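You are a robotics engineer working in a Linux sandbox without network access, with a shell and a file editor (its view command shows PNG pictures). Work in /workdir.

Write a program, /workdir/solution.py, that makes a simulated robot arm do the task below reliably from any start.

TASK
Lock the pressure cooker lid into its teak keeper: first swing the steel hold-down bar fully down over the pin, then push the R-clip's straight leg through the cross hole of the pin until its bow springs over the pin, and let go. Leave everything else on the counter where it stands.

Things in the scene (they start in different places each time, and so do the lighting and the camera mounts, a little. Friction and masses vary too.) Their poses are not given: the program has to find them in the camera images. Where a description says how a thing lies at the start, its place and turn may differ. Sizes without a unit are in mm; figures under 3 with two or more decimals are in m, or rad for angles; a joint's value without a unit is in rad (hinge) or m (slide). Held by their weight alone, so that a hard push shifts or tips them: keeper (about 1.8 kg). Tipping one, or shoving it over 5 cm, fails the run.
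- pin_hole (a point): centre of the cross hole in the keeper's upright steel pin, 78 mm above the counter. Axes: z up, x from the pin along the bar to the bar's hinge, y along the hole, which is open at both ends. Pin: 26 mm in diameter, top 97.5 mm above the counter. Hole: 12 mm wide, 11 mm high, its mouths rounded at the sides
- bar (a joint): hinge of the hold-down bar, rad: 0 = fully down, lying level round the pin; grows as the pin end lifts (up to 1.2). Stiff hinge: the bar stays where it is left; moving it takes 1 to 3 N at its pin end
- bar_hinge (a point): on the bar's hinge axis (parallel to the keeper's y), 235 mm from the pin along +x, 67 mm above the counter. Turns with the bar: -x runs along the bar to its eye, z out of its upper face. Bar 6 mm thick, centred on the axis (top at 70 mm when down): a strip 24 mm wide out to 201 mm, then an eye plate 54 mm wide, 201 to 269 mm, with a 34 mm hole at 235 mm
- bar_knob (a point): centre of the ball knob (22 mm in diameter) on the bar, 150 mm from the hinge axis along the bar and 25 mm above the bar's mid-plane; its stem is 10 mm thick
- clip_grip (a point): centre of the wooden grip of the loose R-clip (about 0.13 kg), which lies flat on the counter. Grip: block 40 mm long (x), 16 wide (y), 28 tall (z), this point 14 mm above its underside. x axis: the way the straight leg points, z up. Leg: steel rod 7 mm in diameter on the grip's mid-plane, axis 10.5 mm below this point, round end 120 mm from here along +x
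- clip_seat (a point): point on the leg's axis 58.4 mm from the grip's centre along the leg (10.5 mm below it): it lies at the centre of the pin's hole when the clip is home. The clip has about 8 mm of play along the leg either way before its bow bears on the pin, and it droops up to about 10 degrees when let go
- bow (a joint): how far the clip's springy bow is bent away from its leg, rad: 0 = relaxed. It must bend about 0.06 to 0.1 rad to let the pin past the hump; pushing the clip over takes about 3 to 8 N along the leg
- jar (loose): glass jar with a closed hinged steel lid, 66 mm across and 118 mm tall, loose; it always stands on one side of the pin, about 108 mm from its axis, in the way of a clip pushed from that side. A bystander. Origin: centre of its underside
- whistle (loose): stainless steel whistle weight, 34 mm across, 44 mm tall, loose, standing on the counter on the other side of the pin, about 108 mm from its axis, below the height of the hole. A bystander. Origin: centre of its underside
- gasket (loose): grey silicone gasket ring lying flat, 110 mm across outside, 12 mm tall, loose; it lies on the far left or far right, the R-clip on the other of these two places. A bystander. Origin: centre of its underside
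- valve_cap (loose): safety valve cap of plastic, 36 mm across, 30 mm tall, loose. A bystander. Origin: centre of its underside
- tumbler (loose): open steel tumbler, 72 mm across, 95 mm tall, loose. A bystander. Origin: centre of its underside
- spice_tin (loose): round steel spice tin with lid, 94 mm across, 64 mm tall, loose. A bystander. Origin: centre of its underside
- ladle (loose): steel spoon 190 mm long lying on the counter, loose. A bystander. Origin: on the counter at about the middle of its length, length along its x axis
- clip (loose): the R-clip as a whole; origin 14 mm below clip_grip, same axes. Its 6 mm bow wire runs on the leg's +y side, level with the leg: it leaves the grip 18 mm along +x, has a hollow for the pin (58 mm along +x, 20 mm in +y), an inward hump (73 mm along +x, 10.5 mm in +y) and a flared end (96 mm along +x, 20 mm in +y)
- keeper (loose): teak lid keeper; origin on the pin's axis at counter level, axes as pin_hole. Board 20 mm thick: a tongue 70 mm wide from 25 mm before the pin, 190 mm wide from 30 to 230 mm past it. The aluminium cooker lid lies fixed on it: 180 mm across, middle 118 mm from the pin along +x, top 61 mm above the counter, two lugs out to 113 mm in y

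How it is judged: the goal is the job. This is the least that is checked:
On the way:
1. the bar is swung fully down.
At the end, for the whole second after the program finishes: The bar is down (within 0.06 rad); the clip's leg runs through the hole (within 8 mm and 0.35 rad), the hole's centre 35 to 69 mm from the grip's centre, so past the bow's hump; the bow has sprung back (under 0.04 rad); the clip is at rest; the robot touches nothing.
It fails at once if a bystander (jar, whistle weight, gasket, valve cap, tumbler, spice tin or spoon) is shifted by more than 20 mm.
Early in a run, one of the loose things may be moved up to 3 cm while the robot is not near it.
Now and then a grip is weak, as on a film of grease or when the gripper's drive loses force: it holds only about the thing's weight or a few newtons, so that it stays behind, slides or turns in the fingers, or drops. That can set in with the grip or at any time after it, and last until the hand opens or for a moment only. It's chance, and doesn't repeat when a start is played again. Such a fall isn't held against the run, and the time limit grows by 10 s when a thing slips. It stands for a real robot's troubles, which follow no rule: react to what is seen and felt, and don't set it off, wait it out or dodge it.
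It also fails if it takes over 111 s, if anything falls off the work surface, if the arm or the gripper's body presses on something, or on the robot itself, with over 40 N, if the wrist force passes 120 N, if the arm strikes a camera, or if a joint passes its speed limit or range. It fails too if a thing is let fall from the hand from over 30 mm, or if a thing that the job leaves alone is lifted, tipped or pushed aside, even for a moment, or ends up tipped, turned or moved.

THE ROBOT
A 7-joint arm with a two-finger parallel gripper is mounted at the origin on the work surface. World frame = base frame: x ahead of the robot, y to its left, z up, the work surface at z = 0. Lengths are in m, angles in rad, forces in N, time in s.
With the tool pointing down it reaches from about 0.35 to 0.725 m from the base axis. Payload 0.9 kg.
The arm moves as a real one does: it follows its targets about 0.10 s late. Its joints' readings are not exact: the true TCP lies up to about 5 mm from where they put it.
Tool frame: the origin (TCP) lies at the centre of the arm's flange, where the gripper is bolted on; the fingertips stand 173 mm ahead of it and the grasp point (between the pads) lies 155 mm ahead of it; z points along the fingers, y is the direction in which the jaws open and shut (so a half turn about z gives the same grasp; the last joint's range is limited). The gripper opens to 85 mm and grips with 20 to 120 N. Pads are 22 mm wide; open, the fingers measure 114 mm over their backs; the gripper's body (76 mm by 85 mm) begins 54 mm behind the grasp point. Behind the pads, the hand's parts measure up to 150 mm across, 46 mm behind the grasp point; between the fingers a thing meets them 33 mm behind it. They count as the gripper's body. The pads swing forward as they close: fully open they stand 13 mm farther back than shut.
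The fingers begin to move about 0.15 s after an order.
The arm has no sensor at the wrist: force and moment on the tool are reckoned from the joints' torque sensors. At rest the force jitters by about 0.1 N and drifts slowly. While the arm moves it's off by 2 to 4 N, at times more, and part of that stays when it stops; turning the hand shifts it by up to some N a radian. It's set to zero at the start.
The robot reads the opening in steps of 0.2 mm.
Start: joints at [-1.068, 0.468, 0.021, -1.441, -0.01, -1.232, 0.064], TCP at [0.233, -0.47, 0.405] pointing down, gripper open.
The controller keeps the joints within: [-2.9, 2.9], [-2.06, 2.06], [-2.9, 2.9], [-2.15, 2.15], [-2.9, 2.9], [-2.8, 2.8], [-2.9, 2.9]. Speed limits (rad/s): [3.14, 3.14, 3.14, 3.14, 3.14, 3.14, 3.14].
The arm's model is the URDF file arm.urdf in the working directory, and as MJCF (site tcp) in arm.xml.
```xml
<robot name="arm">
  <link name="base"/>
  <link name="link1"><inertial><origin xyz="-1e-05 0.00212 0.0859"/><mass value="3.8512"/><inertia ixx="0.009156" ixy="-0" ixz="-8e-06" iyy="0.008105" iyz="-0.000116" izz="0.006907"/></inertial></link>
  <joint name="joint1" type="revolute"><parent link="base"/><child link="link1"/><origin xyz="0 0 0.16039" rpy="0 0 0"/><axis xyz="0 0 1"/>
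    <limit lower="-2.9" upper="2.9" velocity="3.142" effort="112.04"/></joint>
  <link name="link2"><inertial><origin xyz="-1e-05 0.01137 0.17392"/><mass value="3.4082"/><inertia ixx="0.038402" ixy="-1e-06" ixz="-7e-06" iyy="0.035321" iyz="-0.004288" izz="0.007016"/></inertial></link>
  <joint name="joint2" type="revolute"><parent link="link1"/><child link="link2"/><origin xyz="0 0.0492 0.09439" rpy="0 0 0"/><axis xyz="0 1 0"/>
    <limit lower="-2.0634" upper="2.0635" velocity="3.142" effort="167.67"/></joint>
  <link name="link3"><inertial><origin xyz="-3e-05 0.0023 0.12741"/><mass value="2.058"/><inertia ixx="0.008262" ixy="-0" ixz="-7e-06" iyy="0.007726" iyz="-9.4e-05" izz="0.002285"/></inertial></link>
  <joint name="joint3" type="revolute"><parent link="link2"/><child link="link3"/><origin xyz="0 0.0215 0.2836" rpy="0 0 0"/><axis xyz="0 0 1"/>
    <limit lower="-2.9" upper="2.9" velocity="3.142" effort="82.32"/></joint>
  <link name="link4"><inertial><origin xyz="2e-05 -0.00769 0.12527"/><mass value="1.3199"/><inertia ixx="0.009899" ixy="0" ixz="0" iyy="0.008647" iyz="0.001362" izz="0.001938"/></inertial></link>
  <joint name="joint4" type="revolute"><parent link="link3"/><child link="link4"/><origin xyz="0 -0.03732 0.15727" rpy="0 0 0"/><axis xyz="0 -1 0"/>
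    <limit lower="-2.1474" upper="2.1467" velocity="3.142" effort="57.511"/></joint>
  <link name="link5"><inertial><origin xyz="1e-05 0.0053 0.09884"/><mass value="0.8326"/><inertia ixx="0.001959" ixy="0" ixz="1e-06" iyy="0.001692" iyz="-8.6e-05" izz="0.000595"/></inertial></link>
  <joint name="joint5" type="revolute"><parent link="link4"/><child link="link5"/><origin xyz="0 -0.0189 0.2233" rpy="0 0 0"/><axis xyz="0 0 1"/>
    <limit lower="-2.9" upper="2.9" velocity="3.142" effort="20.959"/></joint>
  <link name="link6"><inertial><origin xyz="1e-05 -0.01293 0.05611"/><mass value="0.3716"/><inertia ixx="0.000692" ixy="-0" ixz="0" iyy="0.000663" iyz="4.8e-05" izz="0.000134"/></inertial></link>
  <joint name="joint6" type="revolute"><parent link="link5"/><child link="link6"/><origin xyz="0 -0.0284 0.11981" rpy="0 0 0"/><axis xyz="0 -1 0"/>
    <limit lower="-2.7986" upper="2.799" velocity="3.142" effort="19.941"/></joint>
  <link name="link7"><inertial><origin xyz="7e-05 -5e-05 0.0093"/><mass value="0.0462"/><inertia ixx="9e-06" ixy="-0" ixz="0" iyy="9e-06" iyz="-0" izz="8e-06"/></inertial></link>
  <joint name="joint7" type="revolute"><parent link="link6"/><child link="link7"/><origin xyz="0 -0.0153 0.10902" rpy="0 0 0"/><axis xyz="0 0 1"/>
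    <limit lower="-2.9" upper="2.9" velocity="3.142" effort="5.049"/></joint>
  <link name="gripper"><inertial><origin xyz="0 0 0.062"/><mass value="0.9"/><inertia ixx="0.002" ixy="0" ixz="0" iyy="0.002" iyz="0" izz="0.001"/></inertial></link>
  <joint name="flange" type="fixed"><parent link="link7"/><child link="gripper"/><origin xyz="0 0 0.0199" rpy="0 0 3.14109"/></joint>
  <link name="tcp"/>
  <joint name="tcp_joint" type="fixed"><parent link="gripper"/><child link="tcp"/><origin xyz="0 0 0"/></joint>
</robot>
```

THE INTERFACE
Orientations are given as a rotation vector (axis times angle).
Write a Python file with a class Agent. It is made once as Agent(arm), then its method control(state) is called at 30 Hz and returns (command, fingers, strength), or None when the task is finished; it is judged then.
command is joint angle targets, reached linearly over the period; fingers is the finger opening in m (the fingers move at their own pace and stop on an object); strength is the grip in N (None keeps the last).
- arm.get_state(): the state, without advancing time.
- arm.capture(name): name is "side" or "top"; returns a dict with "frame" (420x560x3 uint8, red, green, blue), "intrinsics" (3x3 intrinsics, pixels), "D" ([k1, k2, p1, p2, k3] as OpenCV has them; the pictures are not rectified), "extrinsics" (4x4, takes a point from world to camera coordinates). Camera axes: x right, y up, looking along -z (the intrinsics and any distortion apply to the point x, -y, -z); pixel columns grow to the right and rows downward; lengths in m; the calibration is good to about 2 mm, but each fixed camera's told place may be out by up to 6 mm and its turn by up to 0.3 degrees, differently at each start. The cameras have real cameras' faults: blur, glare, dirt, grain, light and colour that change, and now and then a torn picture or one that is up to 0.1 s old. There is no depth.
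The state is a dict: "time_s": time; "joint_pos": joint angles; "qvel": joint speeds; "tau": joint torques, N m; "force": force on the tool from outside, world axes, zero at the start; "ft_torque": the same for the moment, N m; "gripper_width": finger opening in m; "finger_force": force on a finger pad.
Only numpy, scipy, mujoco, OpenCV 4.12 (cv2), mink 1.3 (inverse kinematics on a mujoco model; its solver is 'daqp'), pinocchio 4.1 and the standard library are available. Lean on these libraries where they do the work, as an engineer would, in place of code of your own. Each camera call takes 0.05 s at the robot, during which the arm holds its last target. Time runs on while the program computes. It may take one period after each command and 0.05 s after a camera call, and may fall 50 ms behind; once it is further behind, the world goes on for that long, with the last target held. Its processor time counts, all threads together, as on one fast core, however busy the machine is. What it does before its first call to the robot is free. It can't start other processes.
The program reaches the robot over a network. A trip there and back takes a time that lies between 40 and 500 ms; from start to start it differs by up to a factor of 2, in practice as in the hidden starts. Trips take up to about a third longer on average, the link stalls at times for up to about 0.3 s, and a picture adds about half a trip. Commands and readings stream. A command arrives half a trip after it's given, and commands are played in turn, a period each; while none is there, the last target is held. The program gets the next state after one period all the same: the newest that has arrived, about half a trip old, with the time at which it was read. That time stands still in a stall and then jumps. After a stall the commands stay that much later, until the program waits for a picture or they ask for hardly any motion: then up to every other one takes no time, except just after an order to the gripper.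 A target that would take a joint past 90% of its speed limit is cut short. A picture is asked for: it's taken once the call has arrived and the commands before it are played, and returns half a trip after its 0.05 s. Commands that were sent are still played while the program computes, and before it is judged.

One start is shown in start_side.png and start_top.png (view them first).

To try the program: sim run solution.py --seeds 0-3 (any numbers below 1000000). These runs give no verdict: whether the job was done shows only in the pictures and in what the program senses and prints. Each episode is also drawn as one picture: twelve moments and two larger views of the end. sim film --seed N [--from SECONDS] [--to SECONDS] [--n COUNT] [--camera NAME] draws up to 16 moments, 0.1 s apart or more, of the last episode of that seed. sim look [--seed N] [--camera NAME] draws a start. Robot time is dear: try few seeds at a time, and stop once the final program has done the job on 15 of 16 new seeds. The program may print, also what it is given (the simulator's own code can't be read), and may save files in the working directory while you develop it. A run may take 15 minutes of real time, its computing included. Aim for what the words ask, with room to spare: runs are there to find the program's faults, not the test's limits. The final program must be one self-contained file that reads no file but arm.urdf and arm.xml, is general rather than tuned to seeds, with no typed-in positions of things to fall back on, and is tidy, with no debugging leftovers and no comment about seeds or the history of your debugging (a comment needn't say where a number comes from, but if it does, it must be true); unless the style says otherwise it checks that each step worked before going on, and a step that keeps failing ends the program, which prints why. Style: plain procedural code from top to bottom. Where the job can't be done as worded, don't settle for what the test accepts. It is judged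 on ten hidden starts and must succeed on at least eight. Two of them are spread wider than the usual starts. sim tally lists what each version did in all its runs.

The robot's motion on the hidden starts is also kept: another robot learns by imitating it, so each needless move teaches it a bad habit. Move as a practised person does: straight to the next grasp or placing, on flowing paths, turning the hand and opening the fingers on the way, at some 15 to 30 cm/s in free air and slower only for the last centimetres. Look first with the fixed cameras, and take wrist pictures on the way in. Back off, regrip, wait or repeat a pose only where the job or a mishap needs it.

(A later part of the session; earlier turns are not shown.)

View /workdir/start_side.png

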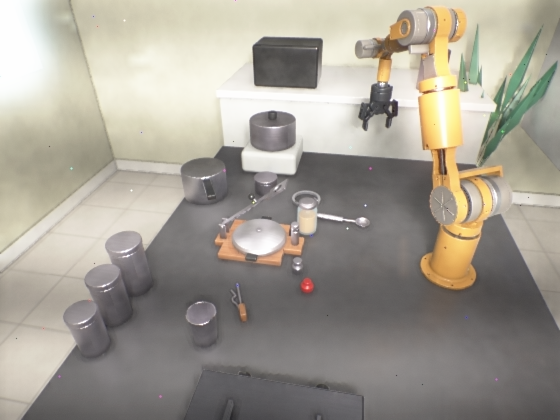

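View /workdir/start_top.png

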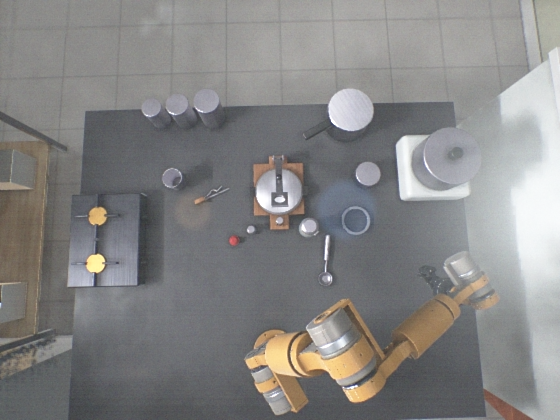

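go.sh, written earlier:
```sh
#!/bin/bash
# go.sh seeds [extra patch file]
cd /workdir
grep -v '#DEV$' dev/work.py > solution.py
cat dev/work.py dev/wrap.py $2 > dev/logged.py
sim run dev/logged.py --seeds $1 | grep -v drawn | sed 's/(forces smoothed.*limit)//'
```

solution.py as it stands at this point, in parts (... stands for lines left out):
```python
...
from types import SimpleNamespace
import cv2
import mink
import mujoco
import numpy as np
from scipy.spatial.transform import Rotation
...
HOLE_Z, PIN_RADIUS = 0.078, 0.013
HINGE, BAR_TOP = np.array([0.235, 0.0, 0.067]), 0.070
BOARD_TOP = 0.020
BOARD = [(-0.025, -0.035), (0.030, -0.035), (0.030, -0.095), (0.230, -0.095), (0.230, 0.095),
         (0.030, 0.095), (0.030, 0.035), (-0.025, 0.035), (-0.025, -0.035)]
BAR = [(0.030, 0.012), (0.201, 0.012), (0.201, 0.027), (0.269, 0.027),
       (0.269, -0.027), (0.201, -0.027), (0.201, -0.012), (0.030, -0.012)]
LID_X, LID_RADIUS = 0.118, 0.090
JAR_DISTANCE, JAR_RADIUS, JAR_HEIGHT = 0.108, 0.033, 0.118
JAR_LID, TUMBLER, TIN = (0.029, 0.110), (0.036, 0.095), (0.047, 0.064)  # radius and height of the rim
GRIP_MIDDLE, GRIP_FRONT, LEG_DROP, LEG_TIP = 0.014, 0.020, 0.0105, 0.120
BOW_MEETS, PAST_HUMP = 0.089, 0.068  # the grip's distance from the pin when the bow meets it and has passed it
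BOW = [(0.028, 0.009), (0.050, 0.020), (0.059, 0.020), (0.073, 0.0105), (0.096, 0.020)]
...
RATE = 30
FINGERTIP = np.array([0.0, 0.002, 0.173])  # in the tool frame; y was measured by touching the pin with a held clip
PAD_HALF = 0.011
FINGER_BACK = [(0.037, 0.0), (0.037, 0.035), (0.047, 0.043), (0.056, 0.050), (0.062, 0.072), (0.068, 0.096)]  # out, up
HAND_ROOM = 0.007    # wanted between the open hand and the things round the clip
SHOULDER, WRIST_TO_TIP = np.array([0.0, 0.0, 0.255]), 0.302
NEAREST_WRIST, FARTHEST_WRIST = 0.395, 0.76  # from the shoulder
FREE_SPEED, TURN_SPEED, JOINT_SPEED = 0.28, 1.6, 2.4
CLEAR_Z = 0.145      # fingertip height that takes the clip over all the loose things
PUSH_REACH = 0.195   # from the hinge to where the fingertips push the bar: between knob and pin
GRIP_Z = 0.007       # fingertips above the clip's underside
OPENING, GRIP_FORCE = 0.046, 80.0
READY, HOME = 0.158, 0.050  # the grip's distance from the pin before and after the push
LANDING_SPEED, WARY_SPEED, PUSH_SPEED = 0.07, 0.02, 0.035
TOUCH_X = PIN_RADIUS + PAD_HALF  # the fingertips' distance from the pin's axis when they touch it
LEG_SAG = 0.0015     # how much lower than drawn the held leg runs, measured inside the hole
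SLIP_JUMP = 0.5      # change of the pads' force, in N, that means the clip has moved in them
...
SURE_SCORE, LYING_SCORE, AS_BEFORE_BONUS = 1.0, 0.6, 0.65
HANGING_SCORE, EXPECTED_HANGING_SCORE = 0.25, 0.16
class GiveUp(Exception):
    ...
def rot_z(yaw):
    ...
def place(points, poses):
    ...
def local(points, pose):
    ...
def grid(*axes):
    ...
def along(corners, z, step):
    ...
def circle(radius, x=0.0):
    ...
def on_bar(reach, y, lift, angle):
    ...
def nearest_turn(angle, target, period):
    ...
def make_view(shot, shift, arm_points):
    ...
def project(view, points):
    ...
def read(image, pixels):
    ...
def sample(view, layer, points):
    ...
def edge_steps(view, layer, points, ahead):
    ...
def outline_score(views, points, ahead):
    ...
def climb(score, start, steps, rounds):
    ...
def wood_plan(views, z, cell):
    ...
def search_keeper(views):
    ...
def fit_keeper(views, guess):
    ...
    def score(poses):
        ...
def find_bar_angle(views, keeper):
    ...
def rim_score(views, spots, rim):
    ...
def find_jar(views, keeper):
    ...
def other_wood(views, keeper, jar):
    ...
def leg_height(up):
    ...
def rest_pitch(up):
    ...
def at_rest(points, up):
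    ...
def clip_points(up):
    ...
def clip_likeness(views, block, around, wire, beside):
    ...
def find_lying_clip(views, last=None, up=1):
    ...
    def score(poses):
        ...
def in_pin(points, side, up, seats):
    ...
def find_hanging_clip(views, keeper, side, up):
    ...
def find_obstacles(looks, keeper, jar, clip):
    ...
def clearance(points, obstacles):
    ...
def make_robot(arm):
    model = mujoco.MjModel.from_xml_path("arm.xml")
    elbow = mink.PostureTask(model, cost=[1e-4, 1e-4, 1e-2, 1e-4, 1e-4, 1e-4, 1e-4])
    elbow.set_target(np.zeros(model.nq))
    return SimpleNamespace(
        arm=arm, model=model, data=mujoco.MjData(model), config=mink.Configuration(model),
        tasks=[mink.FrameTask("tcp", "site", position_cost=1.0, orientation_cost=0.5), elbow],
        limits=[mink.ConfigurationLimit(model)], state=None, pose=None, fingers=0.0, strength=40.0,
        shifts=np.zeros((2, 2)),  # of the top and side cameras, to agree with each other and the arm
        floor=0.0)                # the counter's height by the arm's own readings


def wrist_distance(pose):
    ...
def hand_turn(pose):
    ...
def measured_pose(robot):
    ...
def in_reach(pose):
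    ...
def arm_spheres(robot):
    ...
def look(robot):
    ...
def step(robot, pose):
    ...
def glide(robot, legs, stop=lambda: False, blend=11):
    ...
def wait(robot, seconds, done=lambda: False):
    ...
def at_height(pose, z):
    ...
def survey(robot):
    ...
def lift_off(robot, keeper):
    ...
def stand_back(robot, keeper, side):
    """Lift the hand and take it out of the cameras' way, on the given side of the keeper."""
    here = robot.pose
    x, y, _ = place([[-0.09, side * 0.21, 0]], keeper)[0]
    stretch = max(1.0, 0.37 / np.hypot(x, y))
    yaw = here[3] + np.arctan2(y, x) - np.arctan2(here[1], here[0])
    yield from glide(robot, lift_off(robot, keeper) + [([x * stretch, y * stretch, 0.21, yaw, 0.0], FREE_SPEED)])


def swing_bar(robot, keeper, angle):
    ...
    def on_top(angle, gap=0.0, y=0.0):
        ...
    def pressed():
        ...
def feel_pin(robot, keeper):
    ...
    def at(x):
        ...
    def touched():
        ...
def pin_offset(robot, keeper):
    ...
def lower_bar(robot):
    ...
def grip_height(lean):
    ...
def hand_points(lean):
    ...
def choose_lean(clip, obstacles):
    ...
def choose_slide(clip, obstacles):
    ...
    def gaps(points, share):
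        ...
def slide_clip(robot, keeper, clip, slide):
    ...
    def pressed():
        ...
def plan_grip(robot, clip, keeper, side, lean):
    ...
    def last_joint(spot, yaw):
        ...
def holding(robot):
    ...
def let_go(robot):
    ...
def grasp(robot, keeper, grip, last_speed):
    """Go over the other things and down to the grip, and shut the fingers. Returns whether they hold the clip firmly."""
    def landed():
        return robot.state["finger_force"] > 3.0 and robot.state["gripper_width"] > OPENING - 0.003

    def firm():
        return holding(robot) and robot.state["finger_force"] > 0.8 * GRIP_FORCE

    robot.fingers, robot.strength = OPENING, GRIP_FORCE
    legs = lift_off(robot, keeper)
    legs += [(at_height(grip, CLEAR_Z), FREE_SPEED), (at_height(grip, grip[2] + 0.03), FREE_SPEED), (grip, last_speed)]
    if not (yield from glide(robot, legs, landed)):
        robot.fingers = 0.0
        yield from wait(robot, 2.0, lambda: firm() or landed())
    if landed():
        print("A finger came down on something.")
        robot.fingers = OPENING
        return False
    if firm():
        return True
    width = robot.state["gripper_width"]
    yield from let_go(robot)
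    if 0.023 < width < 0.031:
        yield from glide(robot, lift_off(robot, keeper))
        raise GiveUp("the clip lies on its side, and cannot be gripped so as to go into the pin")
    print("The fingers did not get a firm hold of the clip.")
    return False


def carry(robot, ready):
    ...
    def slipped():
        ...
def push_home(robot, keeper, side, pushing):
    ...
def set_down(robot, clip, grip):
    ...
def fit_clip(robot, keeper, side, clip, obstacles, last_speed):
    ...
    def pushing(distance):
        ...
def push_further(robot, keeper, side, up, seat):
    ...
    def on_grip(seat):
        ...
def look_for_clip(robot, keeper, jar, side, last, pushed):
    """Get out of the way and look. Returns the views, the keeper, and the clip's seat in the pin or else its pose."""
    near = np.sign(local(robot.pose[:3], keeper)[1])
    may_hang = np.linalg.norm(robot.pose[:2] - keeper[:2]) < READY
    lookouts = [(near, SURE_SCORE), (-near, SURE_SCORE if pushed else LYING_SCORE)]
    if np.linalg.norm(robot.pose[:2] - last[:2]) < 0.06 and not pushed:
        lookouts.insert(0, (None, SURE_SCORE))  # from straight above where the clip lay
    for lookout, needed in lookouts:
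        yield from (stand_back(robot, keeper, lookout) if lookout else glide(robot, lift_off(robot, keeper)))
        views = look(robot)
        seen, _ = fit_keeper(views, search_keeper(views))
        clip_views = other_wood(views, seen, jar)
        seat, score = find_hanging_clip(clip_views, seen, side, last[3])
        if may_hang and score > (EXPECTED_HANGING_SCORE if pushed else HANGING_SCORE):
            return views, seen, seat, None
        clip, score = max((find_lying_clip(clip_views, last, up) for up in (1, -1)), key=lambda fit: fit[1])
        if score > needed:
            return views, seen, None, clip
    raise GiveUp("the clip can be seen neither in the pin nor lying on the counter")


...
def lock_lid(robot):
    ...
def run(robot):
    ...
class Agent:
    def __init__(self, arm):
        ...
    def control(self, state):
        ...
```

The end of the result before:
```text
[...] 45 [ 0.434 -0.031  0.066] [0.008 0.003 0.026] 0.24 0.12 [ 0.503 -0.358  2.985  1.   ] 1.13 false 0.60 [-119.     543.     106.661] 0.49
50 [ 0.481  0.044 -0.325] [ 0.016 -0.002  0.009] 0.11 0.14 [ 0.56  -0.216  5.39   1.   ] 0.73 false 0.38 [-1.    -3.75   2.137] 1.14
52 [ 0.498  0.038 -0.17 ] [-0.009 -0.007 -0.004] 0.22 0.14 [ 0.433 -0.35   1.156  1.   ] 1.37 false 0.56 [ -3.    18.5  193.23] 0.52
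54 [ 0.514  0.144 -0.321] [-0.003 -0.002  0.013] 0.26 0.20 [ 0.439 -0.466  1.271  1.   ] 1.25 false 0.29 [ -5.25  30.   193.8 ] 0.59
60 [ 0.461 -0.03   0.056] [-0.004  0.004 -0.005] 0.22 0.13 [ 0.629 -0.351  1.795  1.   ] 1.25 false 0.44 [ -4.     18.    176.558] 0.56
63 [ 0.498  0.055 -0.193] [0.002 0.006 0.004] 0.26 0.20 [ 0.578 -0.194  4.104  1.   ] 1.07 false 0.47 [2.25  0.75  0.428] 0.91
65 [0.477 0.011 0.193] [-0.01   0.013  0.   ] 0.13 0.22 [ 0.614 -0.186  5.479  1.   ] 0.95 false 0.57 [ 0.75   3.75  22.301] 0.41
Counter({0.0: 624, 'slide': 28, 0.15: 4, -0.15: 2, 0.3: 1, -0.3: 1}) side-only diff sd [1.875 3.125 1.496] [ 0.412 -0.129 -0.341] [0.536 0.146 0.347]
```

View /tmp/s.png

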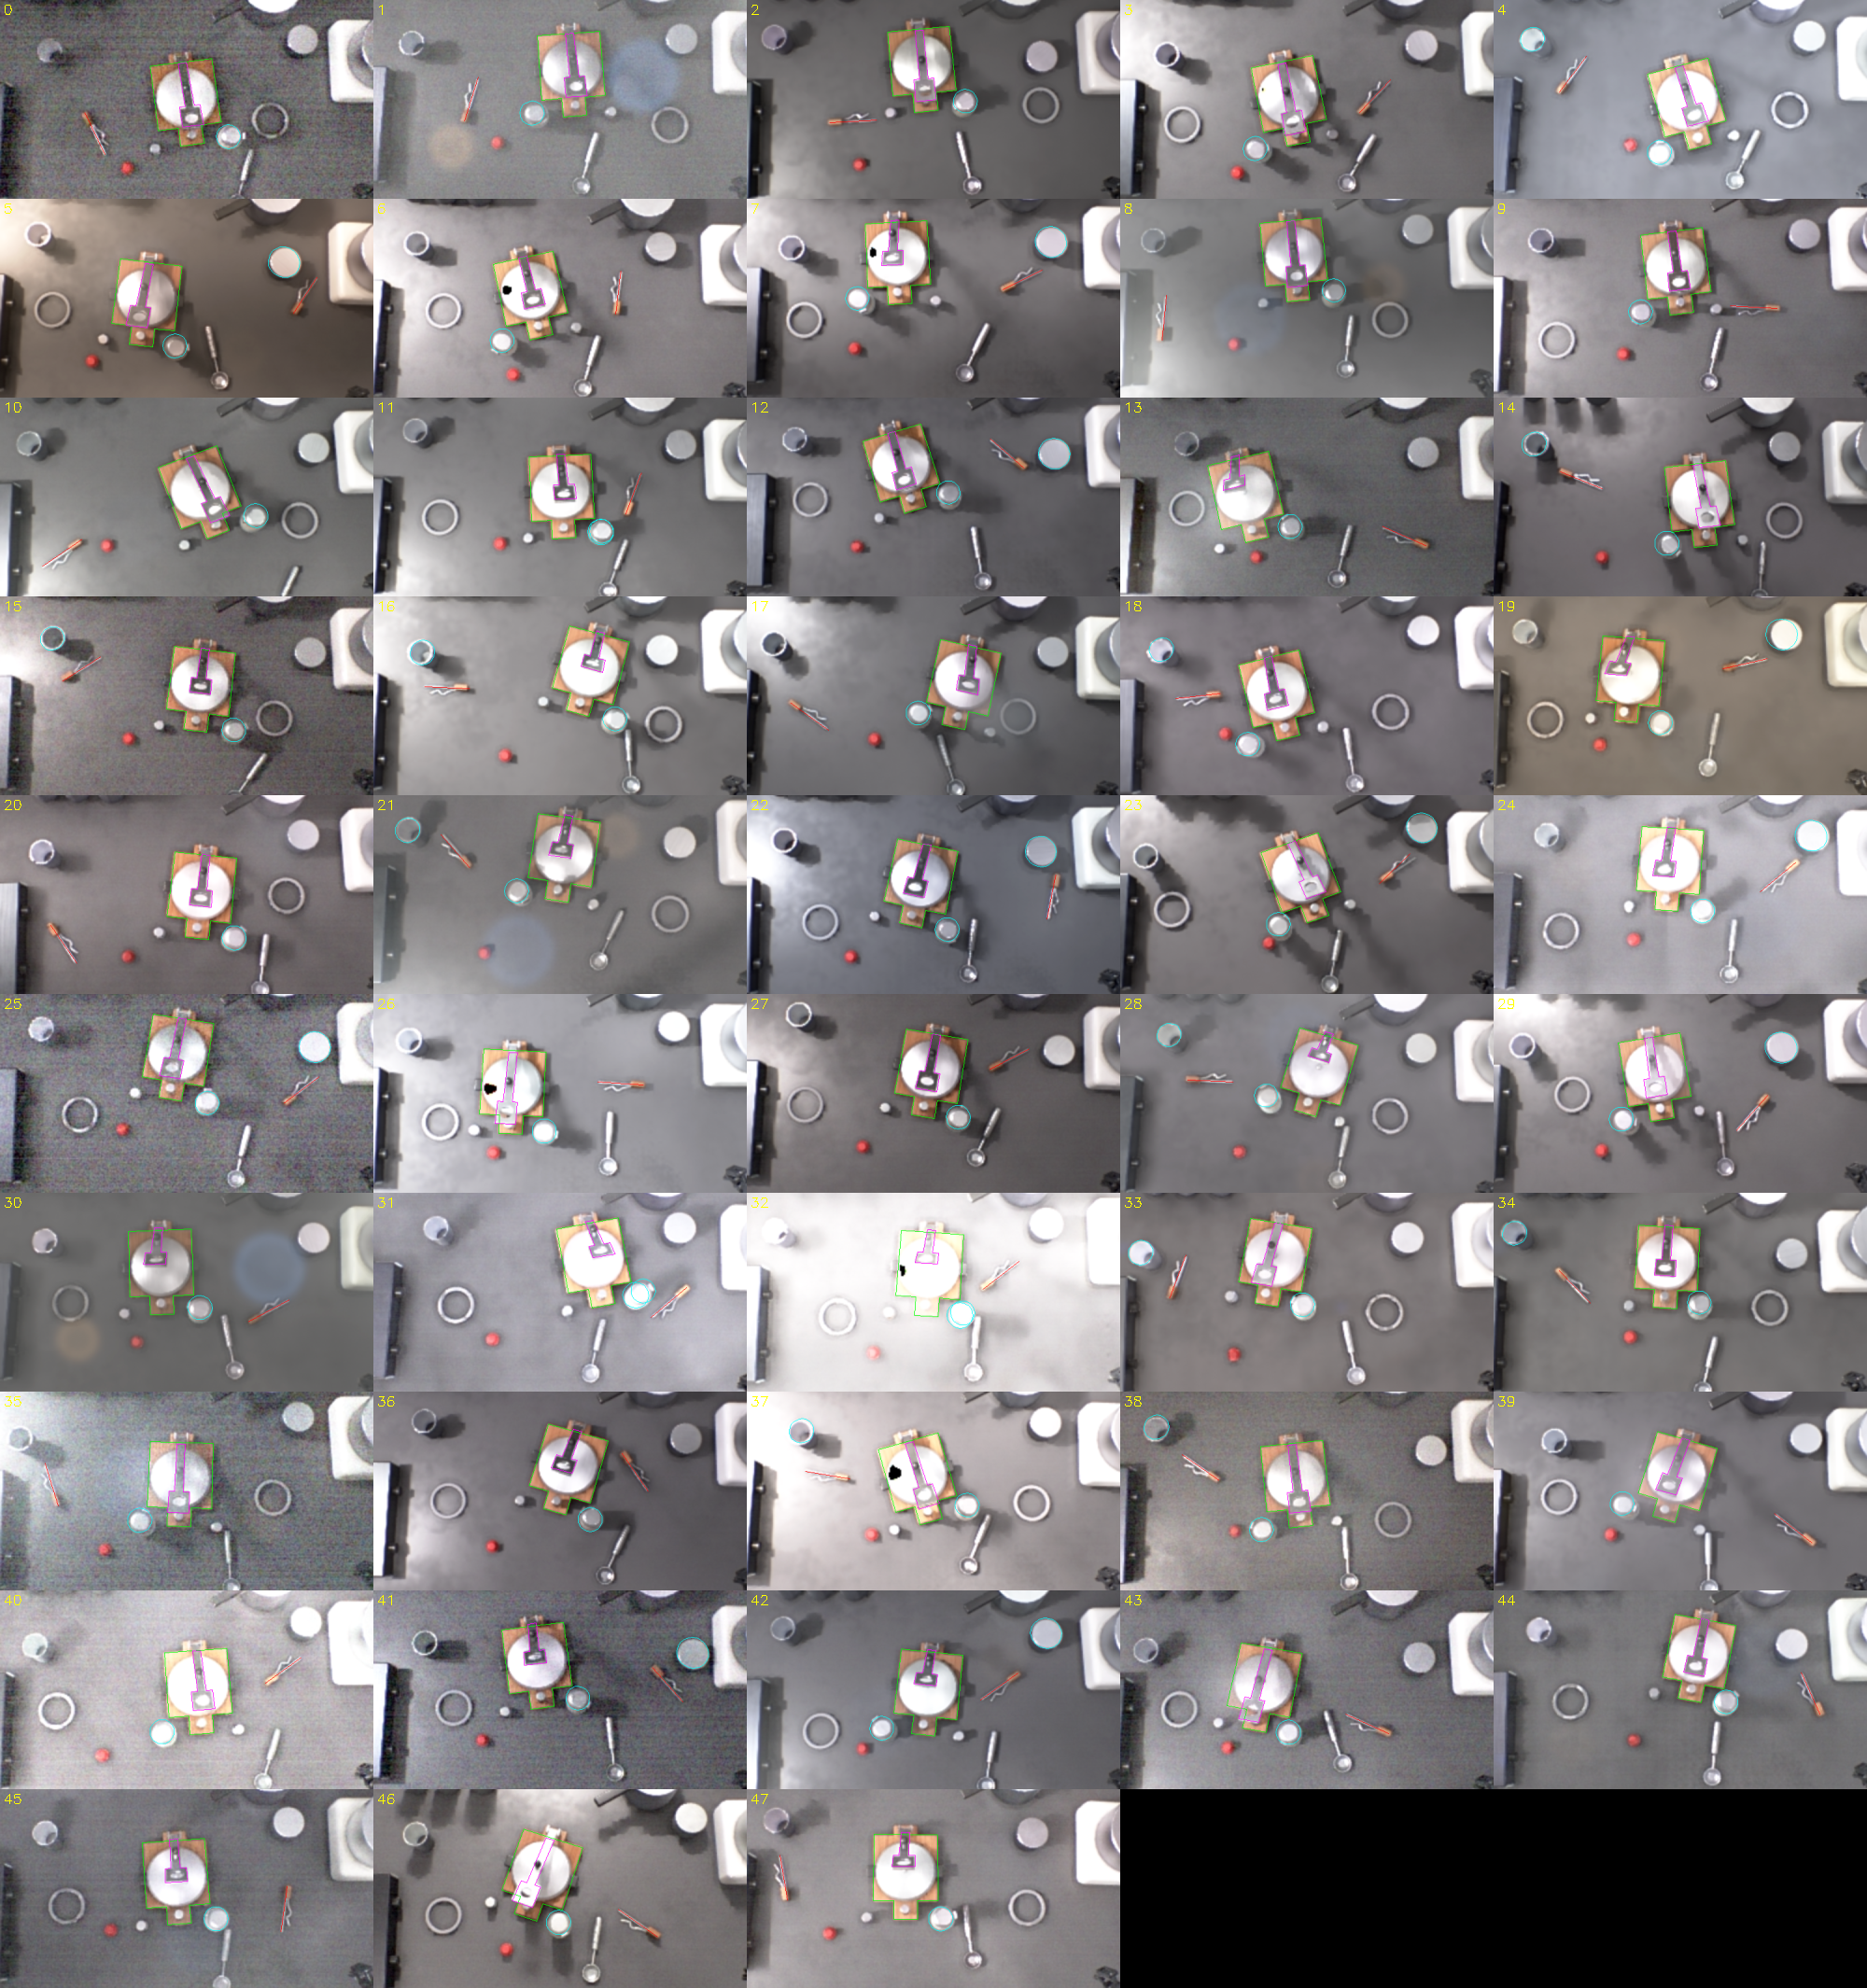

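```bash
cd /workdir; python - <<'E'
s=open('dev/work.py').read()
def rep(a,b):
    global s
    assert s.count(a)==1,(s.count(a),a)
    s=s.replace(a,b)
rep('''        lookouts.insert(0, (None, SURE_SCORE))  # from straight above where the clip lay
''','''        # On its own half of the counter the side camera sees under the raised hand; else clear the top view.
        lookouts[0] = (None if last[1] > 0 else 0.0, SURE_SCORE)
''')
rep("stand_back(robot, keeper, lookout) if lookout else glide(robot, lift_off(robot, keeper))","glide(robot, lift_off(robot, keeper)) if lookout is None else stand_back(robot, keeper, lookout)")
rep('"""Lift the hand and take it out of the cameras\' way, on the given side of the keeper."""','"""Lift the hand and take it out of the cameras\' way: left of the keeper (side 1), right (-1) or before it (0)."""')
rep('''        print("A finger came down on something.")
        robot.fingers = OPENING
        return False
''','''        print("A finger came down on something.")
        robot.fingers, robot.landings = OPENING, robot.landings + 1
        if robot.landings > 1:
            yield from glide(robot, lift_off(robot, keeper))
            raise GiveUp("something keeps the fingers from the clip")
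        return False
''')
rep("fingers=0.0, strength=40.0,\n","fingers=0.0, strength=40.0,\n        landings=0,               # how often a finger has come down on something\n")
open('dev/work.py','w').write(s)
E
for s in 106 3 22; do dev/go.sh $s & sleep 1; done; wait
```

```text
seed 3: ran (22.94 s, 0.35 s of it while the program computed)
  peaks : {'wrist_N': 24.45, 'joint_speed': 0.44}
  printed:
    floor -0.0028993683316338725 err [-0.0004 -0.     -0.    ] jar [-0.018  0.109  0.   ]
    keeper [ 0.457  -0.0303  0.0555] [ 0.0026 -0.0024  0.01  ]
    score 1.831823968887329
    clip [ 0.6485 -0.359   1.79    1.    ] grip [ 0.6485 -0.359   0.0057 -1.3516 -0.15  ] -1.5152963267948953
    bow at 0.0820579631037513
    check -1.0 [ 0.0008 -0.0009  0.    ] 0.003 seat [ 0.059  0.12  -0.05 ] 0.52036035
    The lid is locked: the pin is 59 mm from the clip's grip.
    /workdir/data/r16307558.pkl
1 run
seed 22: ran (24.82 s, 0.35 s of it while the program computed)
  peaks : {'wrist_N': 30.53, 'joint_speed': 0.67}
  printed:
    floor -0.002840198527043425 err [-0.0002 -0.     -0.    ] jar [-0.022 -0.105  0.   ]
    keeper [ 0.4368 -0.1017  0.1025] [ 0.0018  0.0004 -0.0075]
    score 2.2199875354766845
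    clip [0.6035 0.3528 2.7375 1.    ] grip [ 0.6035  0.3528  0.0074 -0.4041 -0.3   ] 1.6732963267948977
    bow at 0.0839194275509184
    check 1.0 [-0.0014  0.0028  0.    ] -0.018 seat [ 0.049  0.    -0.025] 0.21828787
    The lid is locked: the pin is 49 mm from the clip's grip.
    /workdir/data/r16309548.pkl
1 run
seed 106: ran (31.74 s, 0.68 s of it while the program computed)
  peaks : {'wrist_N': 22.71, 'joint_speed': 0.35}
  printed:
    floor -0.003288772839116244 err [-0.0002  0.      0.    ] jar [-0.022 -0.101  0.   ]
    keeper [ 0.5215 -0.0479 -0.026 ] [ 0.     -0.001  -0.0037]
    score 1.8927906990051269
    The clip lies too near another thing for the hand: sliding it clear.
    [ 0.6295 -0.2522  3.3338  1.    ] [-0.05   0.025]
    slide z -0.000585714636809679
    check 0.0 [0.0002 0.0005 0.    ] -0.008 seat [ 0.043  0.12  -0.1  ] 0.0140461195
    lying [ 0.5805 -0.2312  3.3163  1.    ] 1.9467491149902343
    clip [ 0.5805 -0.2312  3.3163  1.    ] grip [ 0.5805 -0.2312  0.0037  0.1747 -0.    ] 1.5447963267948976
    /workdir/data/r16306997.pkl
    bow at 0.09539506324020422
    check 1.0 [0.0003 0.0002 0.    ] -0.007 seat [0.059 0.    0.075] 0.530258
    The lid is locked: the pin is 59 mm from the clip's grip.
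1 run
```

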